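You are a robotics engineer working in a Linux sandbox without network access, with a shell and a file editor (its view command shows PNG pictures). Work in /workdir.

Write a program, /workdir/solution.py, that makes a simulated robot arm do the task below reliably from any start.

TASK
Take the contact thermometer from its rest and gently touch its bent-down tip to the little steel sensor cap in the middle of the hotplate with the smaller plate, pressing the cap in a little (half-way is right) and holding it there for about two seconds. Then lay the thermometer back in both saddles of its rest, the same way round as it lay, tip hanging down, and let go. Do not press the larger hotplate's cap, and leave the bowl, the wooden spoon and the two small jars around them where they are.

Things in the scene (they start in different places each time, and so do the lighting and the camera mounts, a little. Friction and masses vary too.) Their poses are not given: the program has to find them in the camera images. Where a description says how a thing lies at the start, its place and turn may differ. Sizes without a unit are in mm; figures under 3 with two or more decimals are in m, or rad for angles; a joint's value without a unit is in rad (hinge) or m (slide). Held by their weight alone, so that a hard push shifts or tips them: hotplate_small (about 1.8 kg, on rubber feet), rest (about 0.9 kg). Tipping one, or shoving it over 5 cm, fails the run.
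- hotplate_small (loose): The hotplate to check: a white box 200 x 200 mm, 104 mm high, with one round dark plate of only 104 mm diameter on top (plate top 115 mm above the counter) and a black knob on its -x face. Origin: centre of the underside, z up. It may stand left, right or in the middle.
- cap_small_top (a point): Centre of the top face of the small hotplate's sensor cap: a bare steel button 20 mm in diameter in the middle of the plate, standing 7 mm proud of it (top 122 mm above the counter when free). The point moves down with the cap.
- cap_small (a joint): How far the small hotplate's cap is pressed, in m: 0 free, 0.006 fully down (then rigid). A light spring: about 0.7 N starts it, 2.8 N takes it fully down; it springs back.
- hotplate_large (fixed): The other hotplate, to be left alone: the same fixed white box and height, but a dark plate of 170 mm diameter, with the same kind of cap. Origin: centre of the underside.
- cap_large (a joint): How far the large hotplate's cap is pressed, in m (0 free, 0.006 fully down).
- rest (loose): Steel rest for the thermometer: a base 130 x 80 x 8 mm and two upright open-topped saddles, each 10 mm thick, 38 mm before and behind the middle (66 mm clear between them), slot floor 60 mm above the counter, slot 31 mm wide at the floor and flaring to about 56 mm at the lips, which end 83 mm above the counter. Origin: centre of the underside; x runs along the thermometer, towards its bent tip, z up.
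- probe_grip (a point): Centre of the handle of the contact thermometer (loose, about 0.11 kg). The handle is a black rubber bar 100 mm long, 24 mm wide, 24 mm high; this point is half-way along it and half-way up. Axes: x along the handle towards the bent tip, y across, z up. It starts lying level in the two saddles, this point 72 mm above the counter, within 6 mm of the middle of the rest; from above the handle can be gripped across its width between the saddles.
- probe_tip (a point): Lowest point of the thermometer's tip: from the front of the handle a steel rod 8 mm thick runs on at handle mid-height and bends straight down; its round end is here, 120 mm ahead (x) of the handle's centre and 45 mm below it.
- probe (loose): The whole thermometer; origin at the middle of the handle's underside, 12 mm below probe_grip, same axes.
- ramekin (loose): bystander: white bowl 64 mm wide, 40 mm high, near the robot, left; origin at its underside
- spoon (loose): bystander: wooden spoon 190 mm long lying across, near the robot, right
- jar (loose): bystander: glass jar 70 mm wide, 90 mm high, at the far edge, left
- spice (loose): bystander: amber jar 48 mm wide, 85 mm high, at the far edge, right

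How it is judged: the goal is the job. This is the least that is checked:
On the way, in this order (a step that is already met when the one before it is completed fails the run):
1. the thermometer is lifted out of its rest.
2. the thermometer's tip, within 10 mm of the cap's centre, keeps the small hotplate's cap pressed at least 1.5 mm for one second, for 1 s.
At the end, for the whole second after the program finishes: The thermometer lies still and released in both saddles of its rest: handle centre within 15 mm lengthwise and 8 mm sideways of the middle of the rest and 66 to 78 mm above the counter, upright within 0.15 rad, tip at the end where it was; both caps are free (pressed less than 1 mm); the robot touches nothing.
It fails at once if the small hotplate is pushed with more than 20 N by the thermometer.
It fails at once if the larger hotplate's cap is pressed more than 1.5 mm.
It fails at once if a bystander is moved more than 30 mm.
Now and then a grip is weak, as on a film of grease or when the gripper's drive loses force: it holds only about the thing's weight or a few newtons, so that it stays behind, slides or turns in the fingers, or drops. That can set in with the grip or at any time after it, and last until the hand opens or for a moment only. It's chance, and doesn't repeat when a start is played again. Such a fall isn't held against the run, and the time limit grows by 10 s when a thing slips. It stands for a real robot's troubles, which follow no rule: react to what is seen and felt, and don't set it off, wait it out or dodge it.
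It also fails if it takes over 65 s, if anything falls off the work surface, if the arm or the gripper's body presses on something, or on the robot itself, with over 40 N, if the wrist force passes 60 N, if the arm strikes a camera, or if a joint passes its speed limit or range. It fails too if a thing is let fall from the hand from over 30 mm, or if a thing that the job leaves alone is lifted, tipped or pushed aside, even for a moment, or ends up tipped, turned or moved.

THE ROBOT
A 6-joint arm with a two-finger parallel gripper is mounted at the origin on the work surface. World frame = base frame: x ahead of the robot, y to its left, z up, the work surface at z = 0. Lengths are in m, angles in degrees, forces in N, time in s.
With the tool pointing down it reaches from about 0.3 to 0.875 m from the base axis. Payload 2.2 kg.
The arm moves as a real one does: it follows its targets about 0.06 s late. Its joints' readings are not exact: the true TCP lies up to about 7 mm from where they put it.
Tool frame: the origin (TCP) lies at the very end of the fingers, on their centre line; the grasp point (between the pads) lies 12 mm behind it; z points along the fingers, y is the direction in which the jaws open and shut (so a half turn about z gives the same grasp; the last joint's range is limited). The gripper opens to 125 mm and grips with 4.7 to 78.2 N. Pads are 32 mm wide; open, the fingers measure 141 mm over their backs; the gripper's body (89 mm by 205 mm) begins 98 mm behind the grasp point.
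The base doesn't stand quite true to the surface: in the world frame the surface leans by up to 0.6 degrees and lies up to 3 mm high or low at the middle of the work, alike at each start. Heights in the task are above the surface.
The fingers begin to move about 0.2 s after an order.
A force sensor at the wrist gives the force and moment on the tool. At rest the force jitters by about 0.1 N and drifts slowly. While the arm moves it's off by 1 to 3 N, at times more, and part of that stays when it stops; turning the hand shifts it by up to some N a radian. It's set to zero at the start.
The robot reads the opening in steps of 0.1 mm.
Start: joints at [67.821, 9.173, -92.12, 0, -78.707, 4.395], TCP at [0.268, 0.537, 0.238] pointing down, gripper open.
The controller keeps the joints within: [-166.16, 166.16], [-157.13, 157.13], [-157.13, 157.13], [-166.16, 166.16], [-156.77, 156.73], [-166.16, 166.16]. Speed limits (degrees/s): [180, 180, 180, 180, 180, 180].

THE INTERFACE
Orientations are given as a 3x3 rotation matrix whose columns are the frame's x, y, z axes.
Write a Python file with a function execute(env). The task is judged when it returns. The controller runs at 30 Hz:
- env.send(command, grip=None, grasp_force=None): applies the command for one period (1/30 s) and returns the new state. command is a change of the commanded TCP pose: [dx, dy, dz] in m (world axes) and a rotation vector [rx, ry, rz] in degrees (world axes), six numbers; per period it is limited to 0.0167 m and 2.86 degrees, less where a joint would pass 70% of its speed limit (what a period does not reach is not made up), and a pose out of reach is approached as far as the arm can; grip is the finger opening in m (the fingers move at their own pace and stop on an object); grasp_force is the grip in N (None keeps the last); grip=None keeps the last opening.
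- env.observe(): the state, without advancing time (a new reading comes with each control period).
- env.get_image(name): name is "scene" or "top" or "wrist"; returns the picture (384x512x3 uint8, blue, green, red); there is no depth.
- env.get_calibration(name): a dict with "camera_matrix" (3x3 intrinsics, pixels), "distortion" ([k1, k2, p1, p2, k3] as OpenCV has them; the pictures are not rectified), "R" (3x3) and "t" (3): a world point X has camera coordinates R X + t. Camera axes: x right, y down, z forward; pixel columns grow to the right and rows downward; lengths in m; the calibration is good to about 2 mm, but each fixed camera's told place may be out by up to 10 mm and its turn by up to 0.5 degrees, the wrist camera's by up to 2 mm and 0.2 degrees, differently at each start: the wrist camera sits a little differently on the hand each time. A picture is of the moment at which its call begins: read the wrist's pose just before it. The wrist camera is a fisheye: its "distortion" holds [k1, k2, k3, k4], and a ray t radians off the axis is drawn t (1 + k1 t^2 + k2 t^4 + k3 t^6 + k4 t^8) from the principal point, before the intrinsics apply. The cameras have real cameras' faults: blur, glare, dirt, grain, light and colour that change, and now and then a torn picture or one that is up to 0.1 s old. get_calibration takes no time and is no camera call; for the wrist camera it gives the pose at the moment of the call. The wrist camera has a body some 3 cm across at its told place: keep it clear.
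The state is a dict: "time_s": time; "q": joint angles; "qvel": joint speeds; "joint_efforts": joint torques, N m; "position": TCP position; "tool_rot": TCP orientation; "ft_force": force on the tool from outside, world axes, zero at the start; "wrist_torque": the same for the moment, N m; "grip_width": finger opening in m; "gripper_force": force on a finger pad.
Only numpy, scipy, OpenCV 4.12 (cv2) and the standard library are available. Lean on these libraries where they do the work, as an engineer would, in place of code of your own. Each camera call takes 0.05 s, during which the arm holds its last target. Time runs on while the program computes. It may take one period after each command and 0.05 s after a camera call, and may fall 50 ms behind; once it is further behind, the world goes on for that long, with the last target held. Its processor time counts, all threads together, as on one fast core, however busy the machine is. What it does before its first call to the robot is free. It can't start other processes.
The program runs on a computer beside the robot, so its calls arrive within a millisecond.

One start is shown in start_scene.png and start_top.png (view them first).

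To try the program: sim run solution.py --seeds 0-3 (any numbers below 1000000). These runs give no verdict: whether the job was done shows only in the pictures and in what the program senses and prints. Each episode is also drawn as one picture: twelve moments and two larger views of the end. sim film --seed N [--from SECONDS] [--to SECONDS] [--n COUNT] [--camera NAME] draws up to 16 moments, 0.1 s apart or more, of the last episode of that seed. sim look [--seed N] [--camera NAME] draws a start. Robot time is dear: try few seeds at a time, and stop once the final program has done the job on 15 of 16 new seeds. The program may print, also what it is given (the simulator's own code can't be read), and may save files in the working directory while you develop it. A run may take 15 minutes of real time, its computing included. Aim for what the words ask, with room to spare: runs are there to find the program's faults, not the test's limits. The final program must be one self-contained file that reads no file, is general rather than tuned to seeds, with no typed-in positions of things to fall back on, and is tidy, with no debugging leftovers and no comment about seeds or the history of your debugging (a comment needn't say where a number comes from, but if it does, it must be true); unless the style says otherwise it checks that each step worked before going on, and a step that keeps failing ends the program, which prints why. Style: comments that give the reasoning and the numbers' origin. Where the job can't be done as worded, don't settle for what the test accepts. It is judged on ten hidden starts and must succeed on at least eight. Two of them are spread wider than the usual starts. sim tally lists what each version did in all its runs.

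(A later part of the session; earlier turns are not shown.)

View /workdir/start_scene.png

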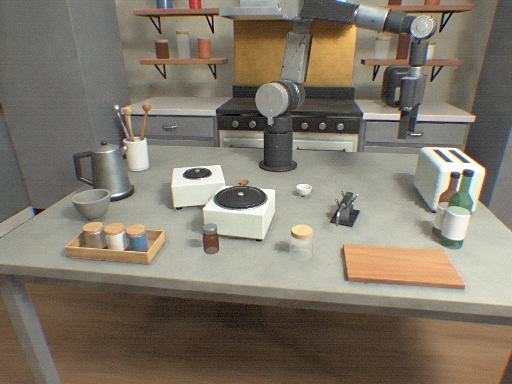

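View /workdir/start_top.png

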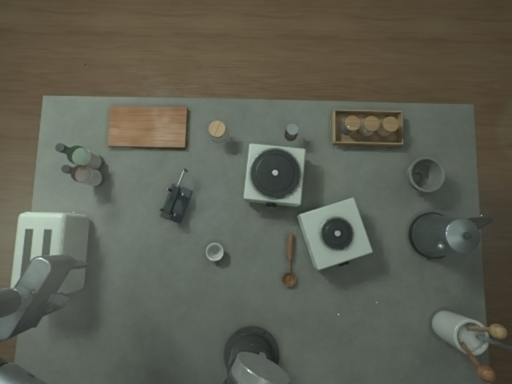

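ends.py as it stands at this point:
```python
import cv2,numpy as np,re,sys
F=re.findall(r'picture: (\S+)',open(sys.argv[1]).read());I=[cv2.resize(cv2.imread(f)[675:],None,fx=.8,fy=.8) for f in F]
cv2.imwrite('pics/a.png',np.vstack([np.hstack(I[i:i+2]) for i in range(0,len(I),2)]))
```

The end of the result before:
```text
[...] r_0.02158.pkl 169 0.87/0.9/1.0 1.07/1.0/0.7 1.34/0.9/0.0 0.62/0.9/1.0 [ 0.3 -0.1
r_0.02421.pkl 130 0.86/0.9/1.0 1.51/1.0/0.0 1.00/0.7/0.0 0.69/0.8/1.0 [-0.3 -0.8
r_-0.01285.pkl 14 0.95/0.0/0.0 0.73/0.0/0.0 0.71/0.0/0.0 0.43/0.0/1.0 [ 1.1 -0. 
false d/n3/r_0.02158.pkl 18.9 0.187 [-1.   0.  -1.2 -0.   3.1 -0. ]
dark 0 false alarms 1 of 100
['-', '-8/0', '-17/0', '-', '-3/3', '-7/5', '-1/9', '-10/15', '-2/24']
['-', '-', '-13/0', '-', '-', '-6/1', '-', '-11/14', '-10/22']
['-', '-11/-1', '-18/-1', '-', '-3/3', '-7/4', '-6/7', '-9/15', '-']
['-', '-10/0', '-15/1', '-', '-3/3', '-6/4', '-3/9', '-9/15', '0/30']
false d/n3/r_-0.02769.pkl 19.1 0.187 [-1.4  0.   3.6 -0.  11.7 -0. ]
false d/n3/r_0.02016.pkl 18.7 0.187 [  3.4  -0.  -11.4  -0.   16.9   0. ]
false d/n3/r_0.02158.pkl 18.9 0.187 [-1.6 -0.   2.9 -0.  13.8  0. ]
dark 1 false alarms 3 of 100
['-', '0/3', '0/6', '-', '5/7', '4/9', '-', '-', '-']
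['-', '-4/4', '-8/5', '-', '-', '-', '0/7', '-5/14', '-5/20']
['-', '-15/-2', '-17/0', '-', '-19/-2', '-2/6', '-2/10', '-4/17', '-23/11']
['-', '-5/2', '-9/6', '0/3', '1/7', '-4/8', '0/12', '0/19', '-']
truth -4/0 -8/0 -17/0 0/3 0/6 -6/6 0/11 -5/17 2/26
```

```bash
cd /workdir; cat p1.py p2.py | grep -v DBG > solution.py; awk 'length>120{print FNR": "length}' solution.py; sim run solution.py --seeds 300-307 > f1.txt; grep -vE "drawn|printed" f1.txt | sed 's/(forces.*limit)//'; python3 ends.py f1.txt
```

View /workdir/pics/a.png

```text
seed 300: ran (30.16 s, 0.56 s of it while the program computed)
  peaks : {'wrist_N': 4.01, 'joint_speed': 0.36}
     10.9 s: lifted the thermometer
     20.7 s: held the cap down with 1.79 N for 2 s
     28.7 s: done: the thermometer is back in its rest
seed 301: ran (28.57 s, 0.7 s of it while the program computed)
  peaks : {'wrist_N': 5.23, 'joint_speed': 0.28}
     10.2 s: lifted the thermometer
     19.4 s: held the cap down with 1.76 N for 2 s
     27.1 s: done: the thermometer is back in its rest
seed 302: ran (41.85 s, 0.72 s of it while the program computed)
  peaks : {'wrist_N': 4.71, 'joint_speed': 0.3}
     10.6 s: the thermometer has slipped in the fingers
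     20.6 s: lifted the thermometer
     31.6 s: held the cap down with 1.86 N for 2 s
     40.4 s: done: the thermometer is back in its rest
seed 303: ran (28.37 s, 0.57 s of it while the program computed)
  peaks : {'wrist_N': 5.18, 'joint_speed': 0.31}
      9.8 s: lifted the thermometer
     19.1 s: held the cap down with 1.79 N for 2 s
     26.9 s: done: the thermometer is back in its rest
seed 304: ran (29.26 s, 0.66 s of it while the program computed)
  peaks : {'wrist_N': 4.73, 'joint_speed': 0.25}
      9.6 s: lifted the thermometer
     19.6 s: held the cap down with 1.88 N for 2 s
     27.8 s: done: the thermometer is back in its rest
seed 305: ran (29.08 s, 0.72 s of it while the program computed)
  peaks : {'wrist_N': 5.0, 'joint_speed': 0.26}
      9.8 s: lifted the thermometer
     19.6 s: held the cap down with 1.78 N for 2 s
     27.6 s: done: the thermometer is back in its rest
seed 306: ran (34.47 s, 0.65 s of it while the program computed)
  peaks : {'wrist_N': 3.22, 'joint_speed': 0.31}
      8.9 s: the grip is weak
     15.0 s: lifted the thermometer
     24.9 s: held the cap down with 1.81 N for 2 s
     33.0 s: done: the thermometer is back in its rest
seed 307: ran (28.03 s, 0.6 s of it while the program computed)
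  peaks : {'wrist_N': 3.79, 'joint_speed': 0.27}
      9.6 s: lifted the thermometer
     18.6 s: held the cap down with 1.81 N for 2 s
     26.6 s: done: the thermometer is back in its rest
8 run
```

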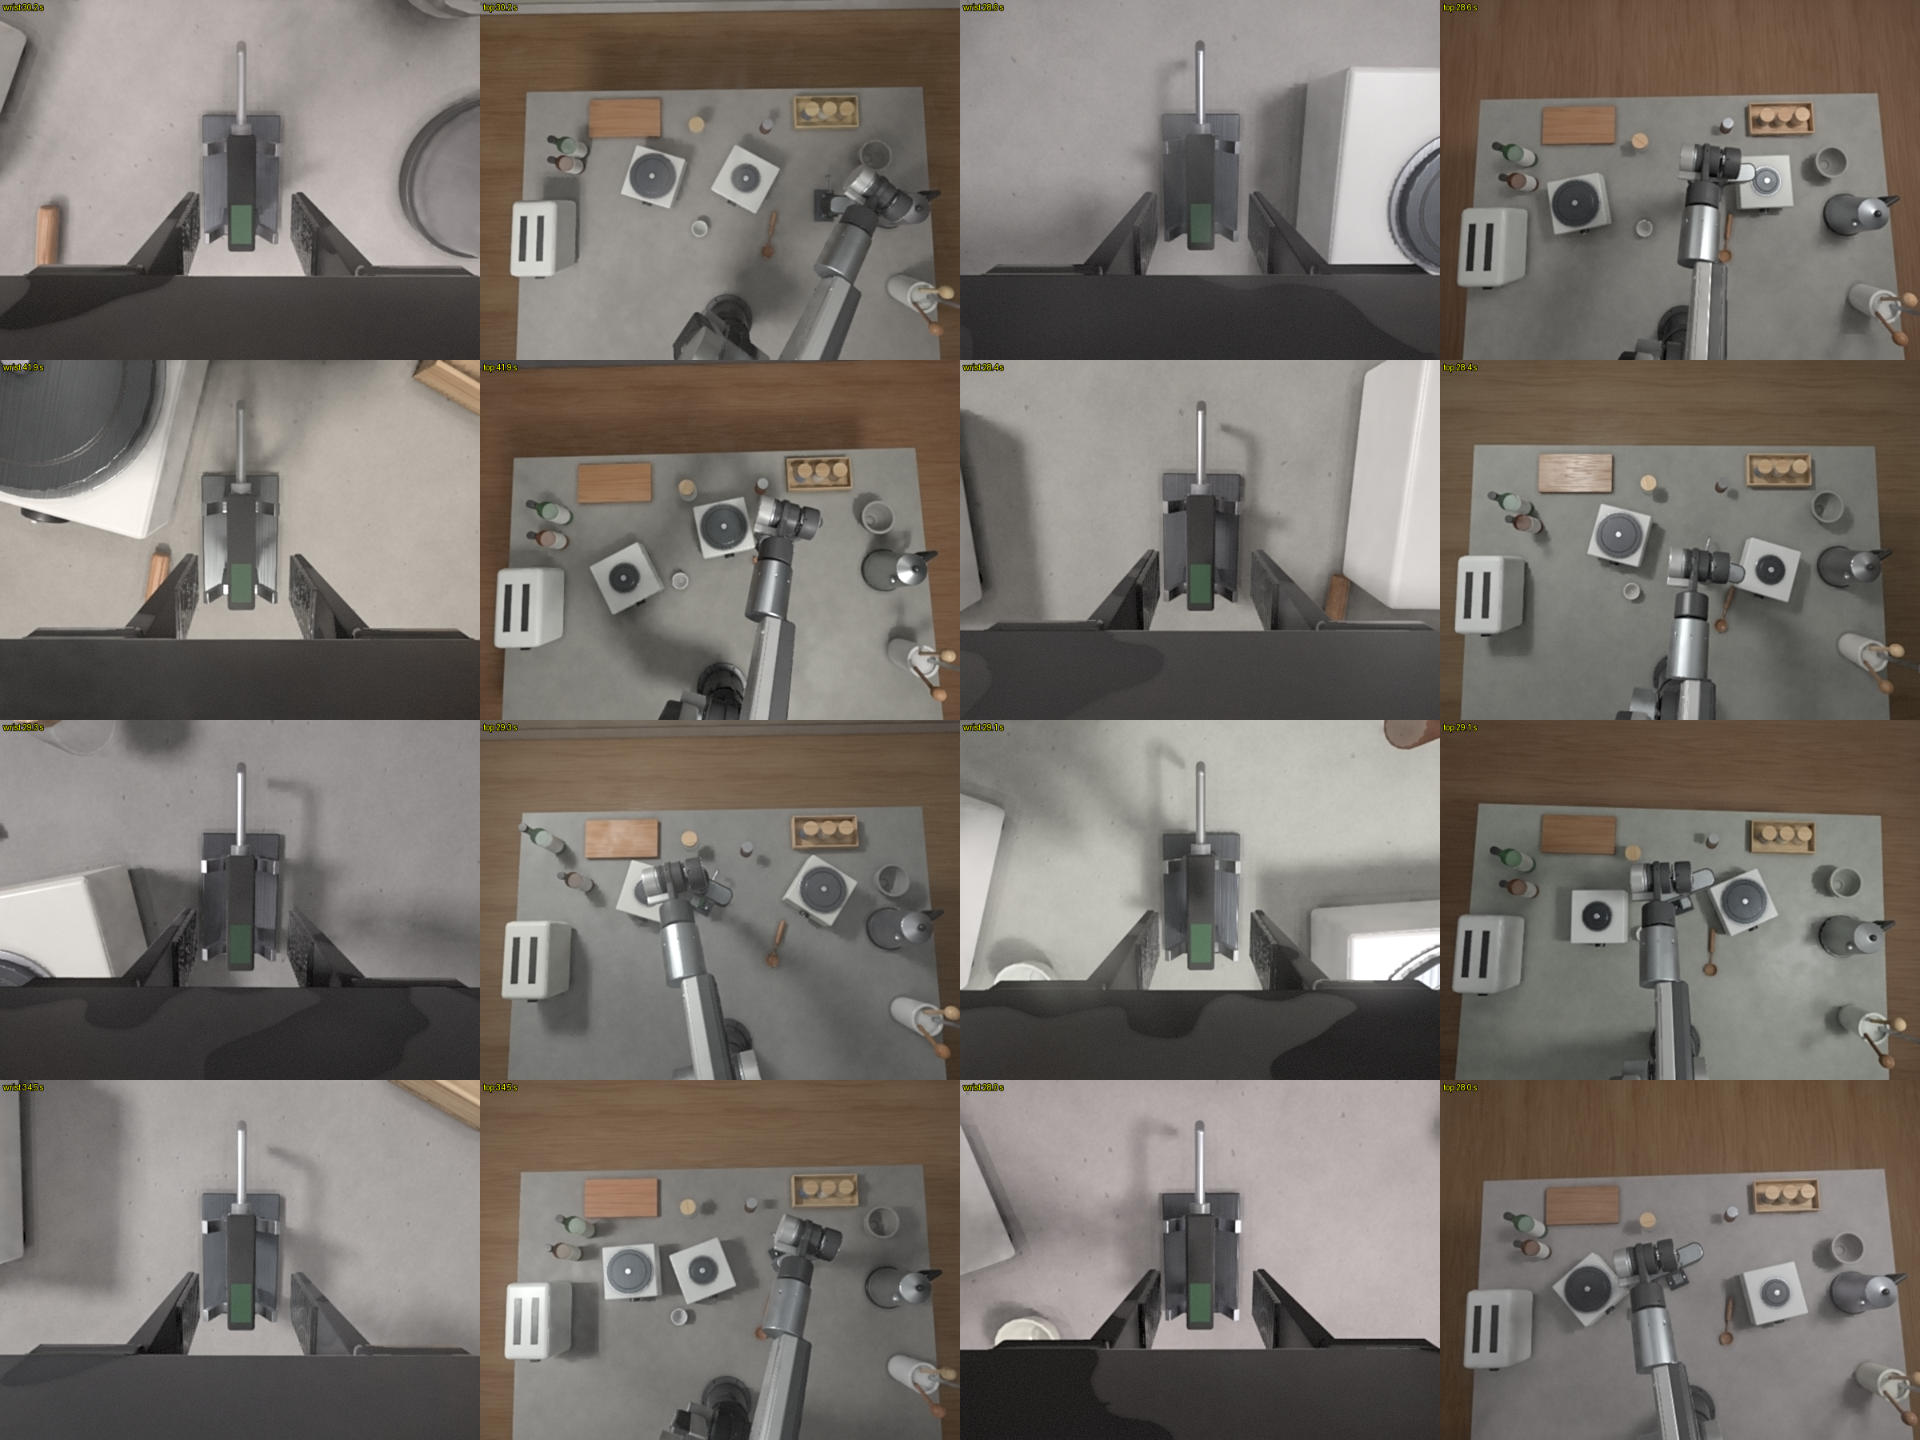

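```bash
cd /workdir; sim run solution.py --seeds 308-315 > f2.txt; grep -vE "drawn|printed" f2.txt | sed 's/(forces.*limit)//'; python3 ends.py f2.txt
python3 - <<'E'
import re,subprocess,cv2,numpy as np
I=[]
for blk in re.split(r'(?m)^seed ',open('f1.txt').read()+open('f2.txt').read()):
    m=re.search(r'([\d.]+) s: held',blk)
    if not m: continue
    sd=blk.split(':')[0]; t=float(m[1])
    o=subprocess.run(f'sim film --seed {sd} --from {t-1.1} --to {t-1} --n 1 --camera wrist',shell=True,capture_output=True,text=True).stdout
    im=cv2.imread(o.split()[-1]); I.append(cv2.resize(im,(400,int(400*im.shape[0]/im.shape[1]))))
I+=[I[0]*0]*(-len(I)%4)
cv2.imwrite('pics/b.png',np.vstack([np.hstack(I[i:i+4]) for i in range(0,len(I),4)]))
E
```

View /workdir/pics/a.png

View /workdir/pics/b.png

```text
seed 308: ran (28.06 s, 0.69 s of it while the program computed)
  peaks : {'wrist_N': 5.05, 'joint_speed': 0.24}
      9.1 s: lifted the thermometer
     18.6 s: held the cap down with 1.80 N for 2 s
     26.6 s: done: the thermometer is back in its rest
seed 309: ran (29.7 s, 0.7 s of it while the program computed)
  peaks : {'wrist_N': 4.58, 'joint_speed': 0.29}
      9.8 s: lifted the thermometer
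     19.9 s: held the cap down with 1.83 N for 2 s
     28.2 s: done: the thermometer is back in its rest
seed 310: ran (27.6 s, 0.67 s of it while the program computed)
  peaks : {'wrist_N': 4.01, 'joint_speed': 0.21}
      8.9 s: lifted the thermometer
     18.1 s: held the cap down with 1.80 N for 2 s
     26.1 s: done: the thermometer is back in its rest
seed 311: ran (28.42 s, 0.69 s of it while the program computed)
  peaks : {'wrist_N': 3.39, 'joint_speed': 0.25}
      9.0 s: lifted the thermometer
     18.6 s: held the cap down with 1.80 N for 2 s
     27.0 s: done: the thermometer is back in its rest
seed 312: ran (29.33 s, 0.67 s of it while the program computed)
  peaks : {'wrist_N': 4.02, 'joint_speed': 0.31}
     10.0 s: lifted the thermometer
     19.8 s: held the cap down with 1.79 N for 2 s
     27.9 s: done: the thermometer is back in its rest
seed 313: ran (30.32 s, 0.59 s of it while the program computed)
  peaks : {'wrist_N': 3.88, 'joint_speed': 0.35}
     10.8 s: lifted the thermometer
     20.7 s: held the cap down with 1.70 N for 2 s
     28.9 s: done: the thermometer is back in its rest
seed 314: ran (27.73 s, 0.57 s of it while the program computed)
  peaks : {'wrist_N': 3.3, 'joint_speed': 0.28}
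      9.0 s: lifted the thermometer
     18.1 s: held the cap down with 1.72 N for 2 s
     26.3 s: done: the thermometer is back in its rest
seed 315: ran (32.12 s, 0.68 s of it while the program computed)
  peaks : {'wrist_N': 3.37, 'joint_speed': 0.22}
      7.1 s: the grip is weak
     13.2 s: lifted the thermometer
     22.4 s: held the cap down with 1.77 N for 2 s
     30.7 s: done: the thermometer is back in its rest
8 run
```

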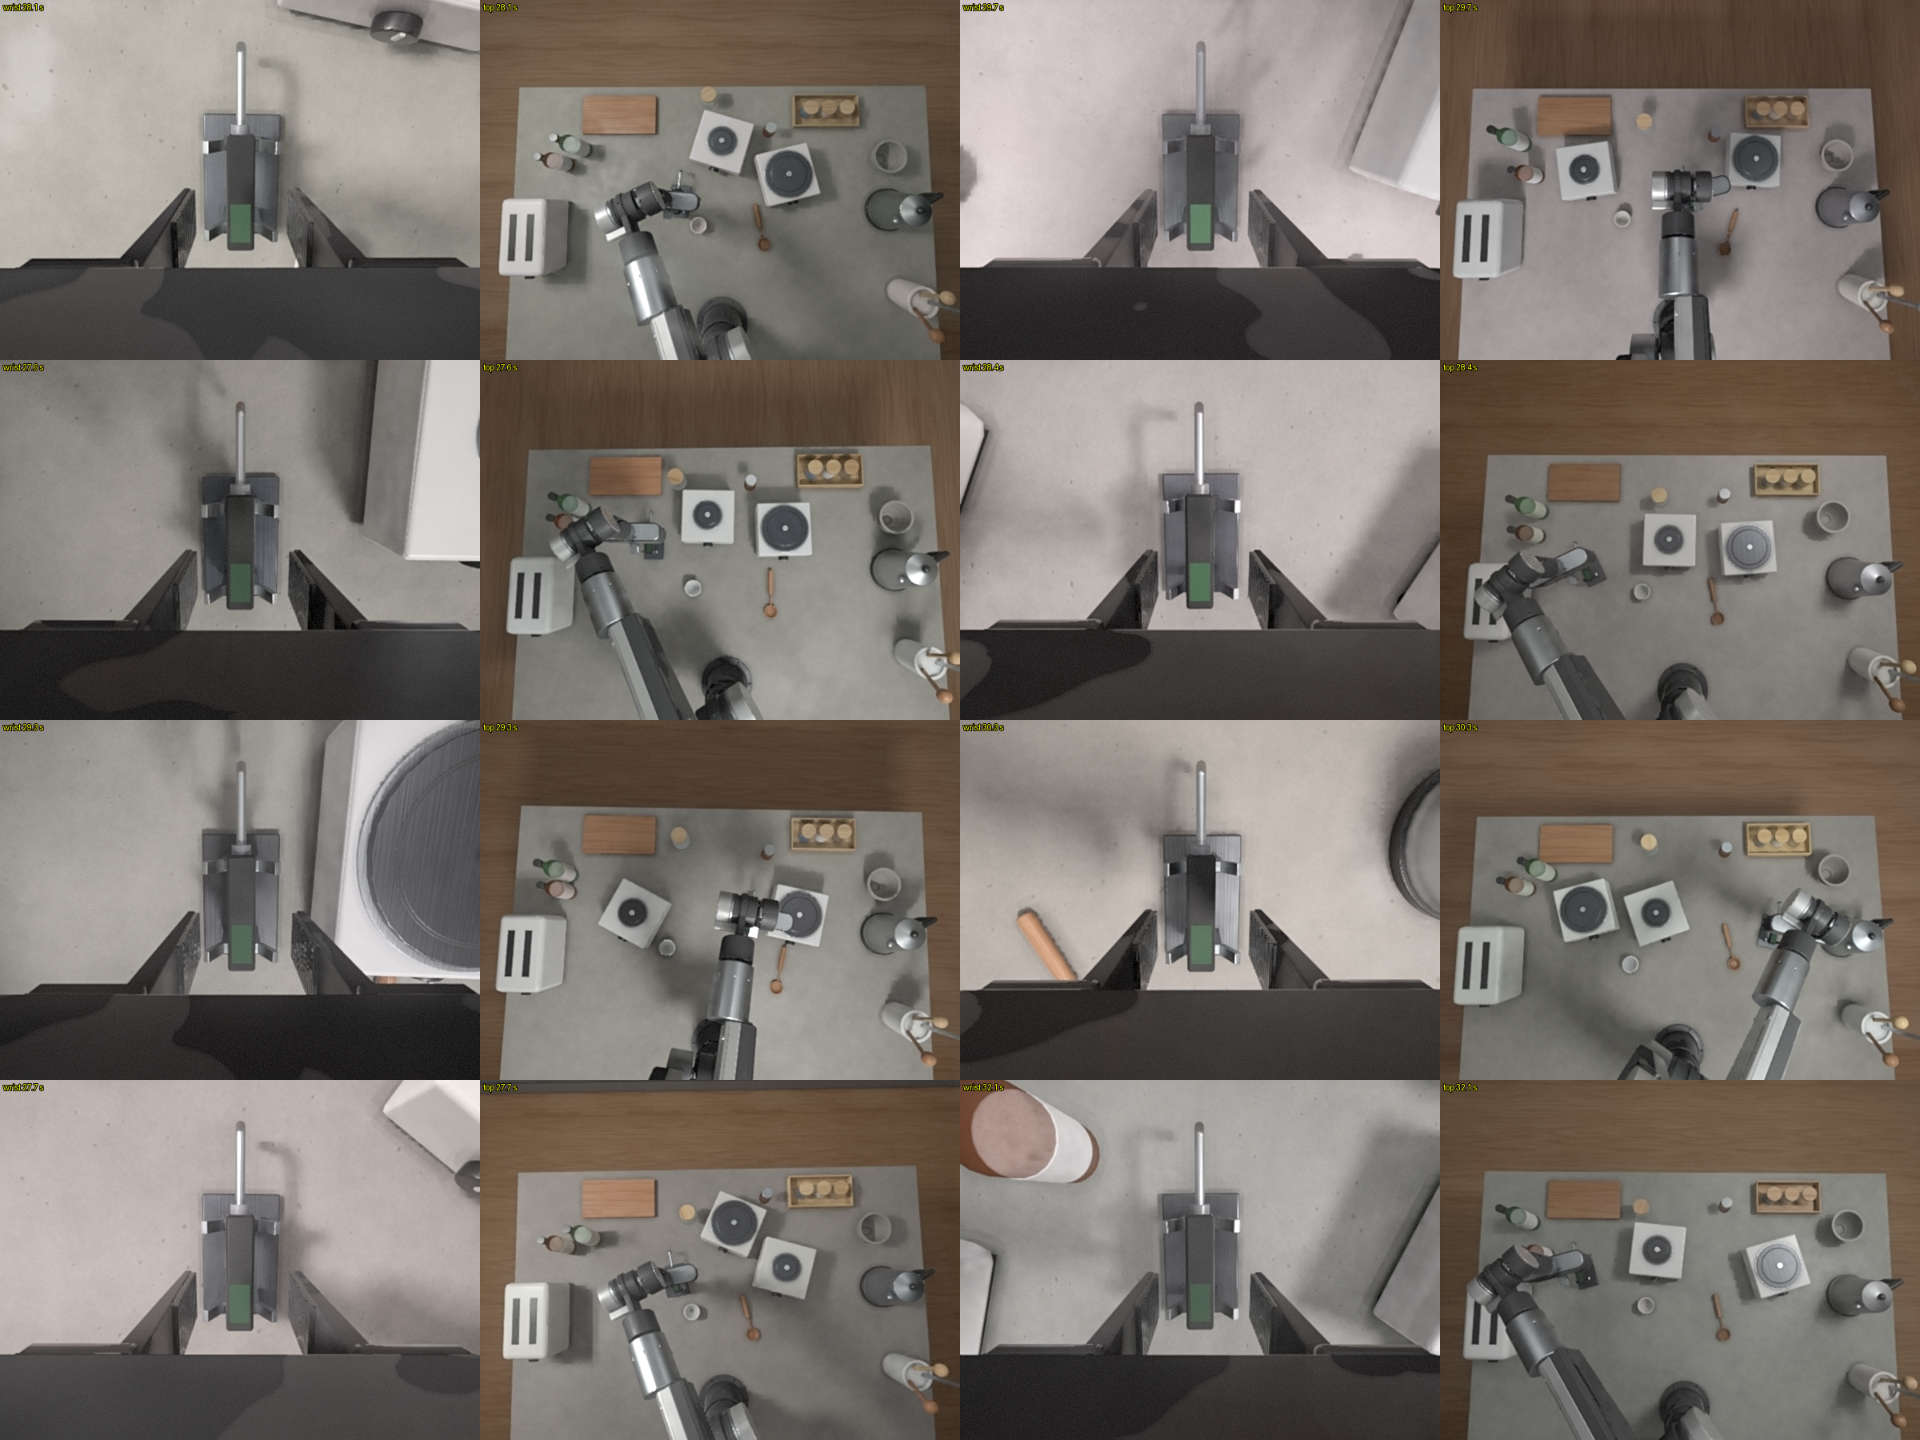

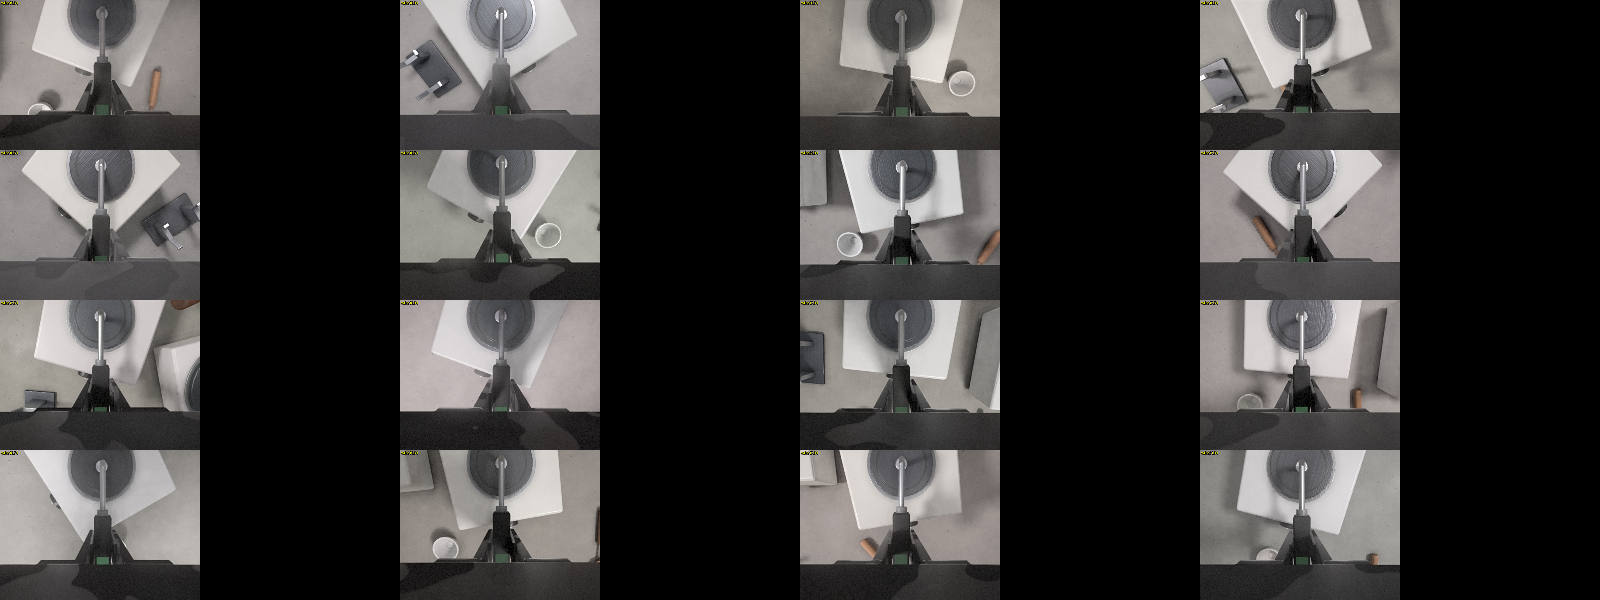

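```bash
cd /workdir; cat p1.py p2.py | grep -v DBG | cmp - solution.py && echo same; grep -nEi "DBG|seed|pickle|open\(|desc\(" solution.py; sim tally solution.py | cut -c1-200 | tail -30; sed -n '1,/^class Arm/p' solution.py
```

```text
same
versions 1-1: 8 runs
version 2, probe1.py: 8 runs, on seeds 0-7; peak wrist force 2 N, highest fall 0 mm, largest shift of a thing to be left alone 0 mm
version 3, dev.py: 8 runs, on seeds 0-7; peak wrist force 64 N, highest fall 0 mm, largest shift of a thing to be left alone 0 mm
version 4, dev.py: 8 runs, on seeds 0-7; peak wrist force 12 N, highest fall 1 mm, largest shift of a thing to be left alone 0 mm
version 5, dev.py: 6 runs, on seeds 1-6; peak wrist force 17 N, highest fall 138 mm, largest shift of a thing to be left alone 1 mm
version 6, dev.py: 12 runs, on seeds 8-19; peak wrist force 6 N, highest fall 0 mm, largest shift of a thing to be left alone 0 mm
version 7, probe0.py: 40 runs, on seeds 100-139; peak wrist force 0 N, highest fall 0 mm, largest shift of a thing to be left alone 0 mm
version 8, dev.py: 9 runs, on seeds 8-15,19; peak wrist force 7 N, highest fall 61 mm, largest shift of a thing to be left alone 6 mm
version 9, dev.py: 6 runs, on seeds 8-13; peak wrist force 8 N, highest fall 45 mm, largest shift of a thing to be left alone 5 mm
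version 10, solution.py: 8 runs, on seeds 200-207; peak wrist force 6 N, highest fall 0 mm, largest shift of a thing to be left alone 0 mm
version 11, dev.py: 1 runs, on seeds 204; peak wrist force 2 N, highest fall 0 mm, largest shift of a thing to be left alone 0 mm
version 12, dev.py: 1 runs, on seeds 204; peak wrist force 5 N, highest fall 0 mm, largest shift of a thing to be left alone 0 mm
version 13, solution.py as it stands: 16 runs, on seeds 300-315; peak wrist force 5 N, highest fall 0 mm, largest shift of a thing to be left alone 0 mm
"""Touch the thermometer's tip to the small hotplate's sensor cap and lay it back in its rest.

The top camera finds things roughly. The wrist camera then measures them from close by, which
cancels most of the arm's own position error. Heights that matter are found by touch.

Poses are 4x4 matrices; lengths are in m, angles in rad, forces in N. The "hand" frame is the
tool frame turned half a turn about x, so its z points up when the fingers point down and it is
parallel to the thermometer's frame (origin at the handle's centre) when that is held properly.
The wrist camera then sits over the rod and sees the thermometer in the fingers.
"""
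from functools import cache

import cv2
import numpy as np
from scipy.optimize import least_squares
from scipy.spatial.transform import Rotation

# ---- From the task description ----
RATE = 30                                # control periods a second
TIP = np.array([0.120, 0.0, -0.045])     # in the thermometer's frame
HANDLE_WIDTH = 0.024
SEAT_HEIGHT = 0.072                      # handle centre when it lies in the saddles
CAP_HEIGHT = 0.122
SMALL_RADIUS, LARGE_RADIUS = 0.052, 0.085
HALF_WAY_FORCE = (0.7 + 2.8) / 2         # the cap's spring is half-way down at this force
HOLD_TIME = 2.0

# ---- Choices ----
# The wrist's moment readings put the centre of mass about 11 mm ahead of the handle's centre.
# Gripping near it leaves gravity little leverage to turn the handle if the grip weakens.
GRIP_AHEAD = 0.008
GRIP_DEPTH = 0.017       # fingertips 5 mm below the handle, so that the pads cover its whole side
FINGER_PLAY = 0.009      # 32 mm pads in a 66 mm gap have 17 mm each way; 8 mm of it is kept spare
OPENING = 0.060          # 18 mm to each side of the handle, yet no wider than the rest's base
GRIP_FORCE = 40.0        # half of full force; the press only asks for 1.75 N x 0.11 m = 0.2 N m
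SURVEY_HEIGHT = 0.24     # fingertip heights: the start's height, for a wide view,
CARRY_HEIGHT = 0.185     # tip 35 mm above the caps: clear of them, yet a fall is short,
LOOK_HEIGHT = 0.135      # and the lowest view that keeps all of the thermometer in the picture
BUMP_FORCE = 7.0         # well above the 1 to 3 N by which the sensor errs in motion
REST_SEEN = 0.40         # search score: the rest usually gets 0.5 to 0.7, other things less than 0.4
PROBE_SEEN = 0.45        # share of the outline on edges: above 0.7 is usual, an empty rest gets about 0.3
FALLEN_SEEN = 0.55       # more is asked after a fall, when it could lie anywhere and anyhow
DISPLAY_SEEN = 0.35      # the same for the display alone: above 0.7 if it faces up, about 0.05 if not
MAX_ROUNDS = 5           # a round is: pick the thermometer up, press if still due, lay it down, look

# The part of the counter in which the three stations are looked for: what the arm can work on.
WORK_LOW, WORK_HIGH = np.array([0.30, -0.55]), np.array([0.85, 0.55])


class Setback(Exception):
    """A step did not work; laying the thermometer down and starting afresh may help."""


class GiveUp(Exception):
    """Going on would be useless or unsafe."""


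# ------------------------------------------------------------------------------------ geometry

def pose(position=(0, 0, 0), yaw=0.0, pitch=0.0, roll=0.0):
    """Positive pitch lowers the thermometer's tip."""
    T = np.eye(4)
    T[:3, :3] = Rotation.from_euler("ZYX", [yaw, pitch, roll]).as_matrix()
    T[:3, 3] = position
    return T


def angles(T):
    """Yaw, pitch and roll of a pose."""
    return Rotation.from_matrix(T[:3, :3]).as_euler("ZYX")


def apply(T, points):
    return np.asarray(points) @ T[:3, :3].T + T[:3, 3]


def relative(A, B):
    """Pose B in the frame of pose A."""
    return np.linalg.inv(A) @ B


def raised(T, dz):
    return pose((0, 0, dz)) @ T


def at_height(T, z):
    return raised(T, z - T[2, 3])


def upright(T):
    """The same place and heading, without pitch and roll."""
    return pose(T[:3, 3], angles(T)[0])


def rotation_between(A, B):
    return Rotation.from_matrix(B[:3, :3] @ A[:3, :3].T).as_rotvec()


# ------------------------------------------------------------------------------------ outlines
# Brightness and colour change too much between starts to be thresholded, so things are found by
# their edges. An outline has a row per edge point: position, outward normal, tangent, and what
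# lies inside the edge. Steel mirrors its surroundings and can be either darker or brighter.

EITHER, DARK, BRIGHT, GREEN = range(4)


def edge(a, b, outward, kind, count):
    points = np.linspace(a, b, 2 * count + 1)[1::2]
    along = np.subtract(b, a) / np.linalg.norm(np.subtract(b, a))
    return np.c_[points, np.tile(np.r_[outward, along, kind], (count, 1))]


def sides(x0, x1, half_width, z, kind, count):
    return np.vstack([edge((x0, s * half_width, z), (x1, s * half_width, z), (0, s, 0), kind, count)
                      for s in (-1, 1)])


def end(x, facing, half_width, z, kind, count):
    return edge((x, -half_width, z), (x, half_width, z), (facing, 0, 0), kind, count)


def rectangle(x0, x1, half_width, z, kind, side_count, end_count):
    return np.vstack([sides(x0, x1, half_width, z, kind, side_count),
                      end(x0, -1, half_width, z, kind, end_count),
                      end(x1, 1, half_width, z, kind, end_count)])


def arc(centre, radius, kind, count, span=np.pi):
    a = np.linspace(-span, span, 2 * count + 1)[1::2]
    out = np.c_[np.cos(a), np.sin(a), 0 * a]
    return np.c_[centre + radius * out, out, np.cross([0, 0, 1], out), np.full(count, kind)]


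def placed(outline, T):
    R = T[:3, :3].T
    return np.c_[apply(T, outline[:, :3]), outline[:, 3:6] @ R, outline[:, 6:9] @ R, outline[:, 9]]


CAP = arc((0, 0, CAP_HEIGHT), 0.010, BRIGHT, 20)
BOX = np.vstack([rectangle(-0.1, 0.1, 0.1, 0.104, BRIGHT, 12, 12), CAP[::2]])
# The thermometer's sizes were measured in wrist pictures, with the handle's height known by touch:
# handle and rod look about 1 mm smaller than they are, and there is a green display on the handle.
HANDLE = rectangle(-0.0492, 0.0492, 0.0116, 0.012, DARK, 9, 6)
DISPLAY = rectangle(-0.0435, -0.0085, 0.0088, 0.0125, GREEN, 6, 7)
# The rod's crown catches the light and is bright; its flanks and its bend are dark.
ROD = sides(0.062, 0.110, 0.0024, 0.003, BRIGHT, 9)
BEND = arc((0.1183, 0, -0.008), 0.004, DARK, 9, span=1.4)
PROBE = np.vstack([HANDLE, DISPLAY, ROD, BEND])
# Sliding and turning between the pads only show in the edges that run across the thermometer.
CROSS_EDGES = np.vstack([BEND, end(0.0492, 1, 0.010, 0.012, DARK, 5), end(-0.0085, 1, 0.008, 0.0125, GREEN, 9)])
# The wrist camera looks from the front, so the saddles hide the rear edge of the rest's base.
BASE = np.vstack([sides(-0.065, 0.065, 0.04, 0.006, EITHER, 14), end(0.065, 1, 0.04, 0.006, EITHER, 12)])
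LOADED_REST = np.vstack([BASE, end(-0.065, -1, 0.04, 0.006, EITHER, 12),
                         placed(PROBE, pose((0, 0, SEAT_HEIGHT)))])


# -------------------------------------------------------------------------------------- vision

class View:
    """A picture with its calibration, reduced to two channels that hardly depend on exposure."""

    def __init__(self, image, calibration, wrist):
        self.K, self.D, self.R, self.t = (np.array(calibration[key], float)
                                          for key in ("camera_matrix", "distortion", "R", "t"))
        self.wrist = wrist
        image = np.float32(image)
        # The wrist camera has hot pixels; the top camera's mild distortion is simply taken out.
        image = cv2.medianBlur(image, 3) if wrist else cv2.undistort(image, self.K, self.D)
        grey = image.mean(2)
        if wrist:            # the black gripper is always in view: most of its brightness is a veil of glare
            grey = np.maximum(grey - 0.7 * float(np.percentile(grey[::4, ::4], 2)), 0)
        floor = 0.15 * grey.mean() + 0.5         # keeps grain in dark areas from counting
        level = grey + floor
        self.tone = np.log(level)
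        self.lit = np.float32(grey > 1.0)        # 0 where an underexposed picture has clipped to black
        self.green = cv2.GaussianBlur((image[..., 1] - image[..., ::2].mean(2)) / level, (0, 0), 1.0)

    def project(self, points):
        local = points @ self.R.T + self.t
        xy = local[..., :2] / np.maximum(local[..., 2:], 1e-3)
        if self.wrist:
            return cv2.fisheye.distortPoints(xy.reshape(-1, 1, 2), self.K, self.D).reshape(xy.shape)
        return xy * self.K.diagonal()[:2] + self.K[:2, 2]

    def shows(self, uv):
        last_row = 280 if self.wrist else 381    # the gripper's body fills the wrist picture's bottom
        return (uv[..., 0] > 2) & (uv[..., 0] < 509) & (uv[..., 1] > 2) & (uv[..., 1] < last_row)

    def share_lit(self, outline, T):
        uv = np.float32(self.project(apply(T, outline[:, :3])))
        return cv2.remap(cv2.dilate(self.lit, np.ones((5, 5))), uv[None], None, cv2.INTER_NEAREST).mean()

    def sample(self, uv):
        return [cv2.remap(channel, np.float32(uv), None, cv2.INTER_LINEAR, borderMode=cv2.BORDER_REPLICATE)
                for channel in (self.tone, self.green)]


def edge_match(kind, tone_out, tone_along, green_out, green_along):
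    """How well slopes across and along an edge suit it, -1 to 1.

    It saturates at 2 % a pixel, so that a faint edge under glare counts nearly like a strong one.
    """
    out, along = (green_out, green_along) if kind == GREEN else (tone_out, tone_along)
    size = np.sqrt(out ** 2 + along ** 2 + 0.02 ** 2)
    if kind == EITHER:
        return (np.abs(out) - np.abs(along)) / size
    return (out if kind == DARK else -out) / size


def search(view, outline, poses, low, high, step, allowed=None, count=1, apart=0.07):
    """Slide each of the poses over the counter from low to high; return the best (pose, score) pairs.

    The picture is rectified at heights 6 mm apart and matched in 24 edge directions. A pose's
    score at all places is then only a sum of shifted maps, one for each point of the outline.
    """
    pad = int(np.linalg.norm(outline[:, :3], axis=1).max() / step) + 2
    X, Y = np.meshgrid(*(a + step * np.arange(-pad, (b - a) / step + pad + 1) for a, b in zip(low, high)),
                       indexing="ij")
    nx, ny = X.shape[0] - 2 * pad, X.shape[1] - 2 * pad

    @cache
    def slopes(level):
        uv = view.project(np.stack([X, Y, np.full_like(X, 0.006 * level)], -1))
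        return [cv2.Sobel(plan, -1, *axis, scale=1 / 8) * view.shows(uv)
                for plan in view.sample(uv) for axis in ((0, 1), (1, 0))]

    @cache
    def matches(level, direction, kind):
        c, s = np.float32([np.cos(direction * np.pi / 12), np.sin(direction * np.pi / 12)])
        tx, ty, gx, gy = slopes(level)
        return edge_match(kind, c * tx + s * ty, c * ty - s * tx, c * gx + s * gy, c * gy - s * gx)

    scores = np.zeros((len(poses), nx, ny), np.float32)
    for score, T in zip(scores, poses):
        o = placed(outline, T)
        cells = np.c_[o[:, :2] / step + pad, o[:, 2] / 0.006, np.arctan2(o[:, 4], o[:, 3]) * 12 / np.pi, o[:, 9]]
        for i, j, level, direction, kind in np.rint(cells).astype(int).tolist():
            score += matches(level, direction % 24, kind)[i:i + nx, j:j + ny]

    X, Y = X[pad:-pad, pad:-pad], Y[pad:-pad, pad:-pad]
    best = scores.max(0) / len(outline)
    if allowed is not None:
        best[~allowed(X, Y)] = -1
    found = []
    for _ in range(count):
        at = np.unravel_index(best.argmax(), best.shape)
        found.append((pose((X[at], Y[at], 0)) @ poses[scores[:, at[0], at[1]].argmax()], float(best[at])))
        best[np.hypot(X - X[at], Y - Y[at]) < apart] = -1    # the runner-up must be another thing
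    return found


def nearest_edges(view, outline, T, reach):
    """Look up to `reach` pixels across each outline point: edge pixel, normal, weight, visibility."""
    o = placed(outline, T)
    uv = view.project(o[:, :3])
    out, along = (view.project(o[:, :3] + 1e-3 * o[:, k:k + 3]) - uv for k in (3, 6))
    along /= np.linalg.norm(along, axis=1, keepdims=True) + 1e-9
    normal = along[:, ::-1] * [1, -1]
    normal *= np.sign((normal * out).sum(1, keepdims=True))
    offsets = np.arange(-reach, reach + 0.1, 0.5)
    line = uv[:, None] + offsets[:, None] * normal[:, None]
    (tone_out, green_out), (tone_along, green_along) = (
        np.subtract(view.sample(line + d[:, None]), view.sample(line - d[:, None])) / 2 for d in (normal, along))
    kinds = o[:, 9:].astype(int)
    match = np.choose(kinds, [edge_match(k, tone_out, tone_along, green_out, green_along) for k in range(4)])
    strength = match * np.abs(np.where(kinds == GREEN, green_out, tone_out))
    best = (strength * np.exp(-0.5 * (offsets / reach) ** 2)).argmax(1)
    rows, shown = np.arange(len(o)), view.shows(uv)
    return line[rows, best], normal, np.clip(match[rows, best], 0, 1) * shown, shown


def fit(view, outline, guess, spread, reaches=(7, 4, 2)):
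    """Refine a pose; return it with the share of the outline that lies on edges in the picture.

    `spread` is how far the guess may be off in its own x, y, z, yaw, pitch and roll; 0 holds it fixed.
    """
    free = np.diag(spread)[np.array(spread) > 0]

    def moved(x):
        change = x @ free
        return guess @ pose(change[:3], *change[3:])

    def miss(x):
        return ((view.project(apply(moved(x), outline[:, :3])) - target) * normal).sum(1)

    def residuals(x):
        e = miss(x)      # large misses are mostly other things' edges and are played down
        return np.r_[weight * e / (1 + (e / (0.4 * reach)) ** 2) ** 0.3, x]

    x = np.zeros(len(free))
    for reach in reaches:
        target, normal, weight, shown = nearest_edges(view, outline, moved(x), reach)
        x = least_squares(residuals, x, method="lm", ftol=1e-3, max_nfev=60).x
    return moved(x), weight[np.abs(miss(x)) < 1.5].sum() / max(shown.sum(), len(outline) / 2)


def find_plate(view, radius, centre, window, step, counter=0.0):
    """Search near `centre` for a plate of this radius and its cap; return the pose and the score.

    A steel ring some 4 mm wide surrounds the plate. Depending on the light it joins the dark
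    plate or the white box, so both of its edges are tried.
    """
    rims = (arc((0, 0, 0.115), radius, DARK, 40), arc((0, 0, 0.108), radius + 0.004, DARK, 40))
    return max((search(view, np.vstack([rim, CAP]), [pose((0, 0, counter))], centre - window, centre + window, step)[0]
                for rim in rims), key=lambda result: result[1])


def fit_probe(view, guess, spread, after_fall):
    """Fit the thermometer; None if it is not there.

    Upside down it looks much alike, so after a fall its display has to show too. In a very dark
    picture handle and display are plain black, which counts neither for nor against it.
    """
    probe, quality = fit(view, PROBE, guess, spread)
    quality /= max(view.share_lit(PROBE, probe), 0.5)
    green = nearest_edges(view, DISPLAY, probe, 2)[2].mean()
    if after_fall and green < DISPLAY_SEEN and view.share_lit(DISPLAY, probe) > 0.5:
        return None
    return probe if quality > (FALLEN_SEEN if after_fall else PROBE_SEEN) else None


def headings(centre, half_range, step, **rest):
    """Poses turned to either side of the heading `centre` (rad); range and step are in degrees."""
    return [pose(yaw=centre + np.radians(a), **rest) for a in np.arange(-half_range, half_range + 0.1, step)]


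# ----------------------------------------------------------------------------------------- arm

class Arm:
```

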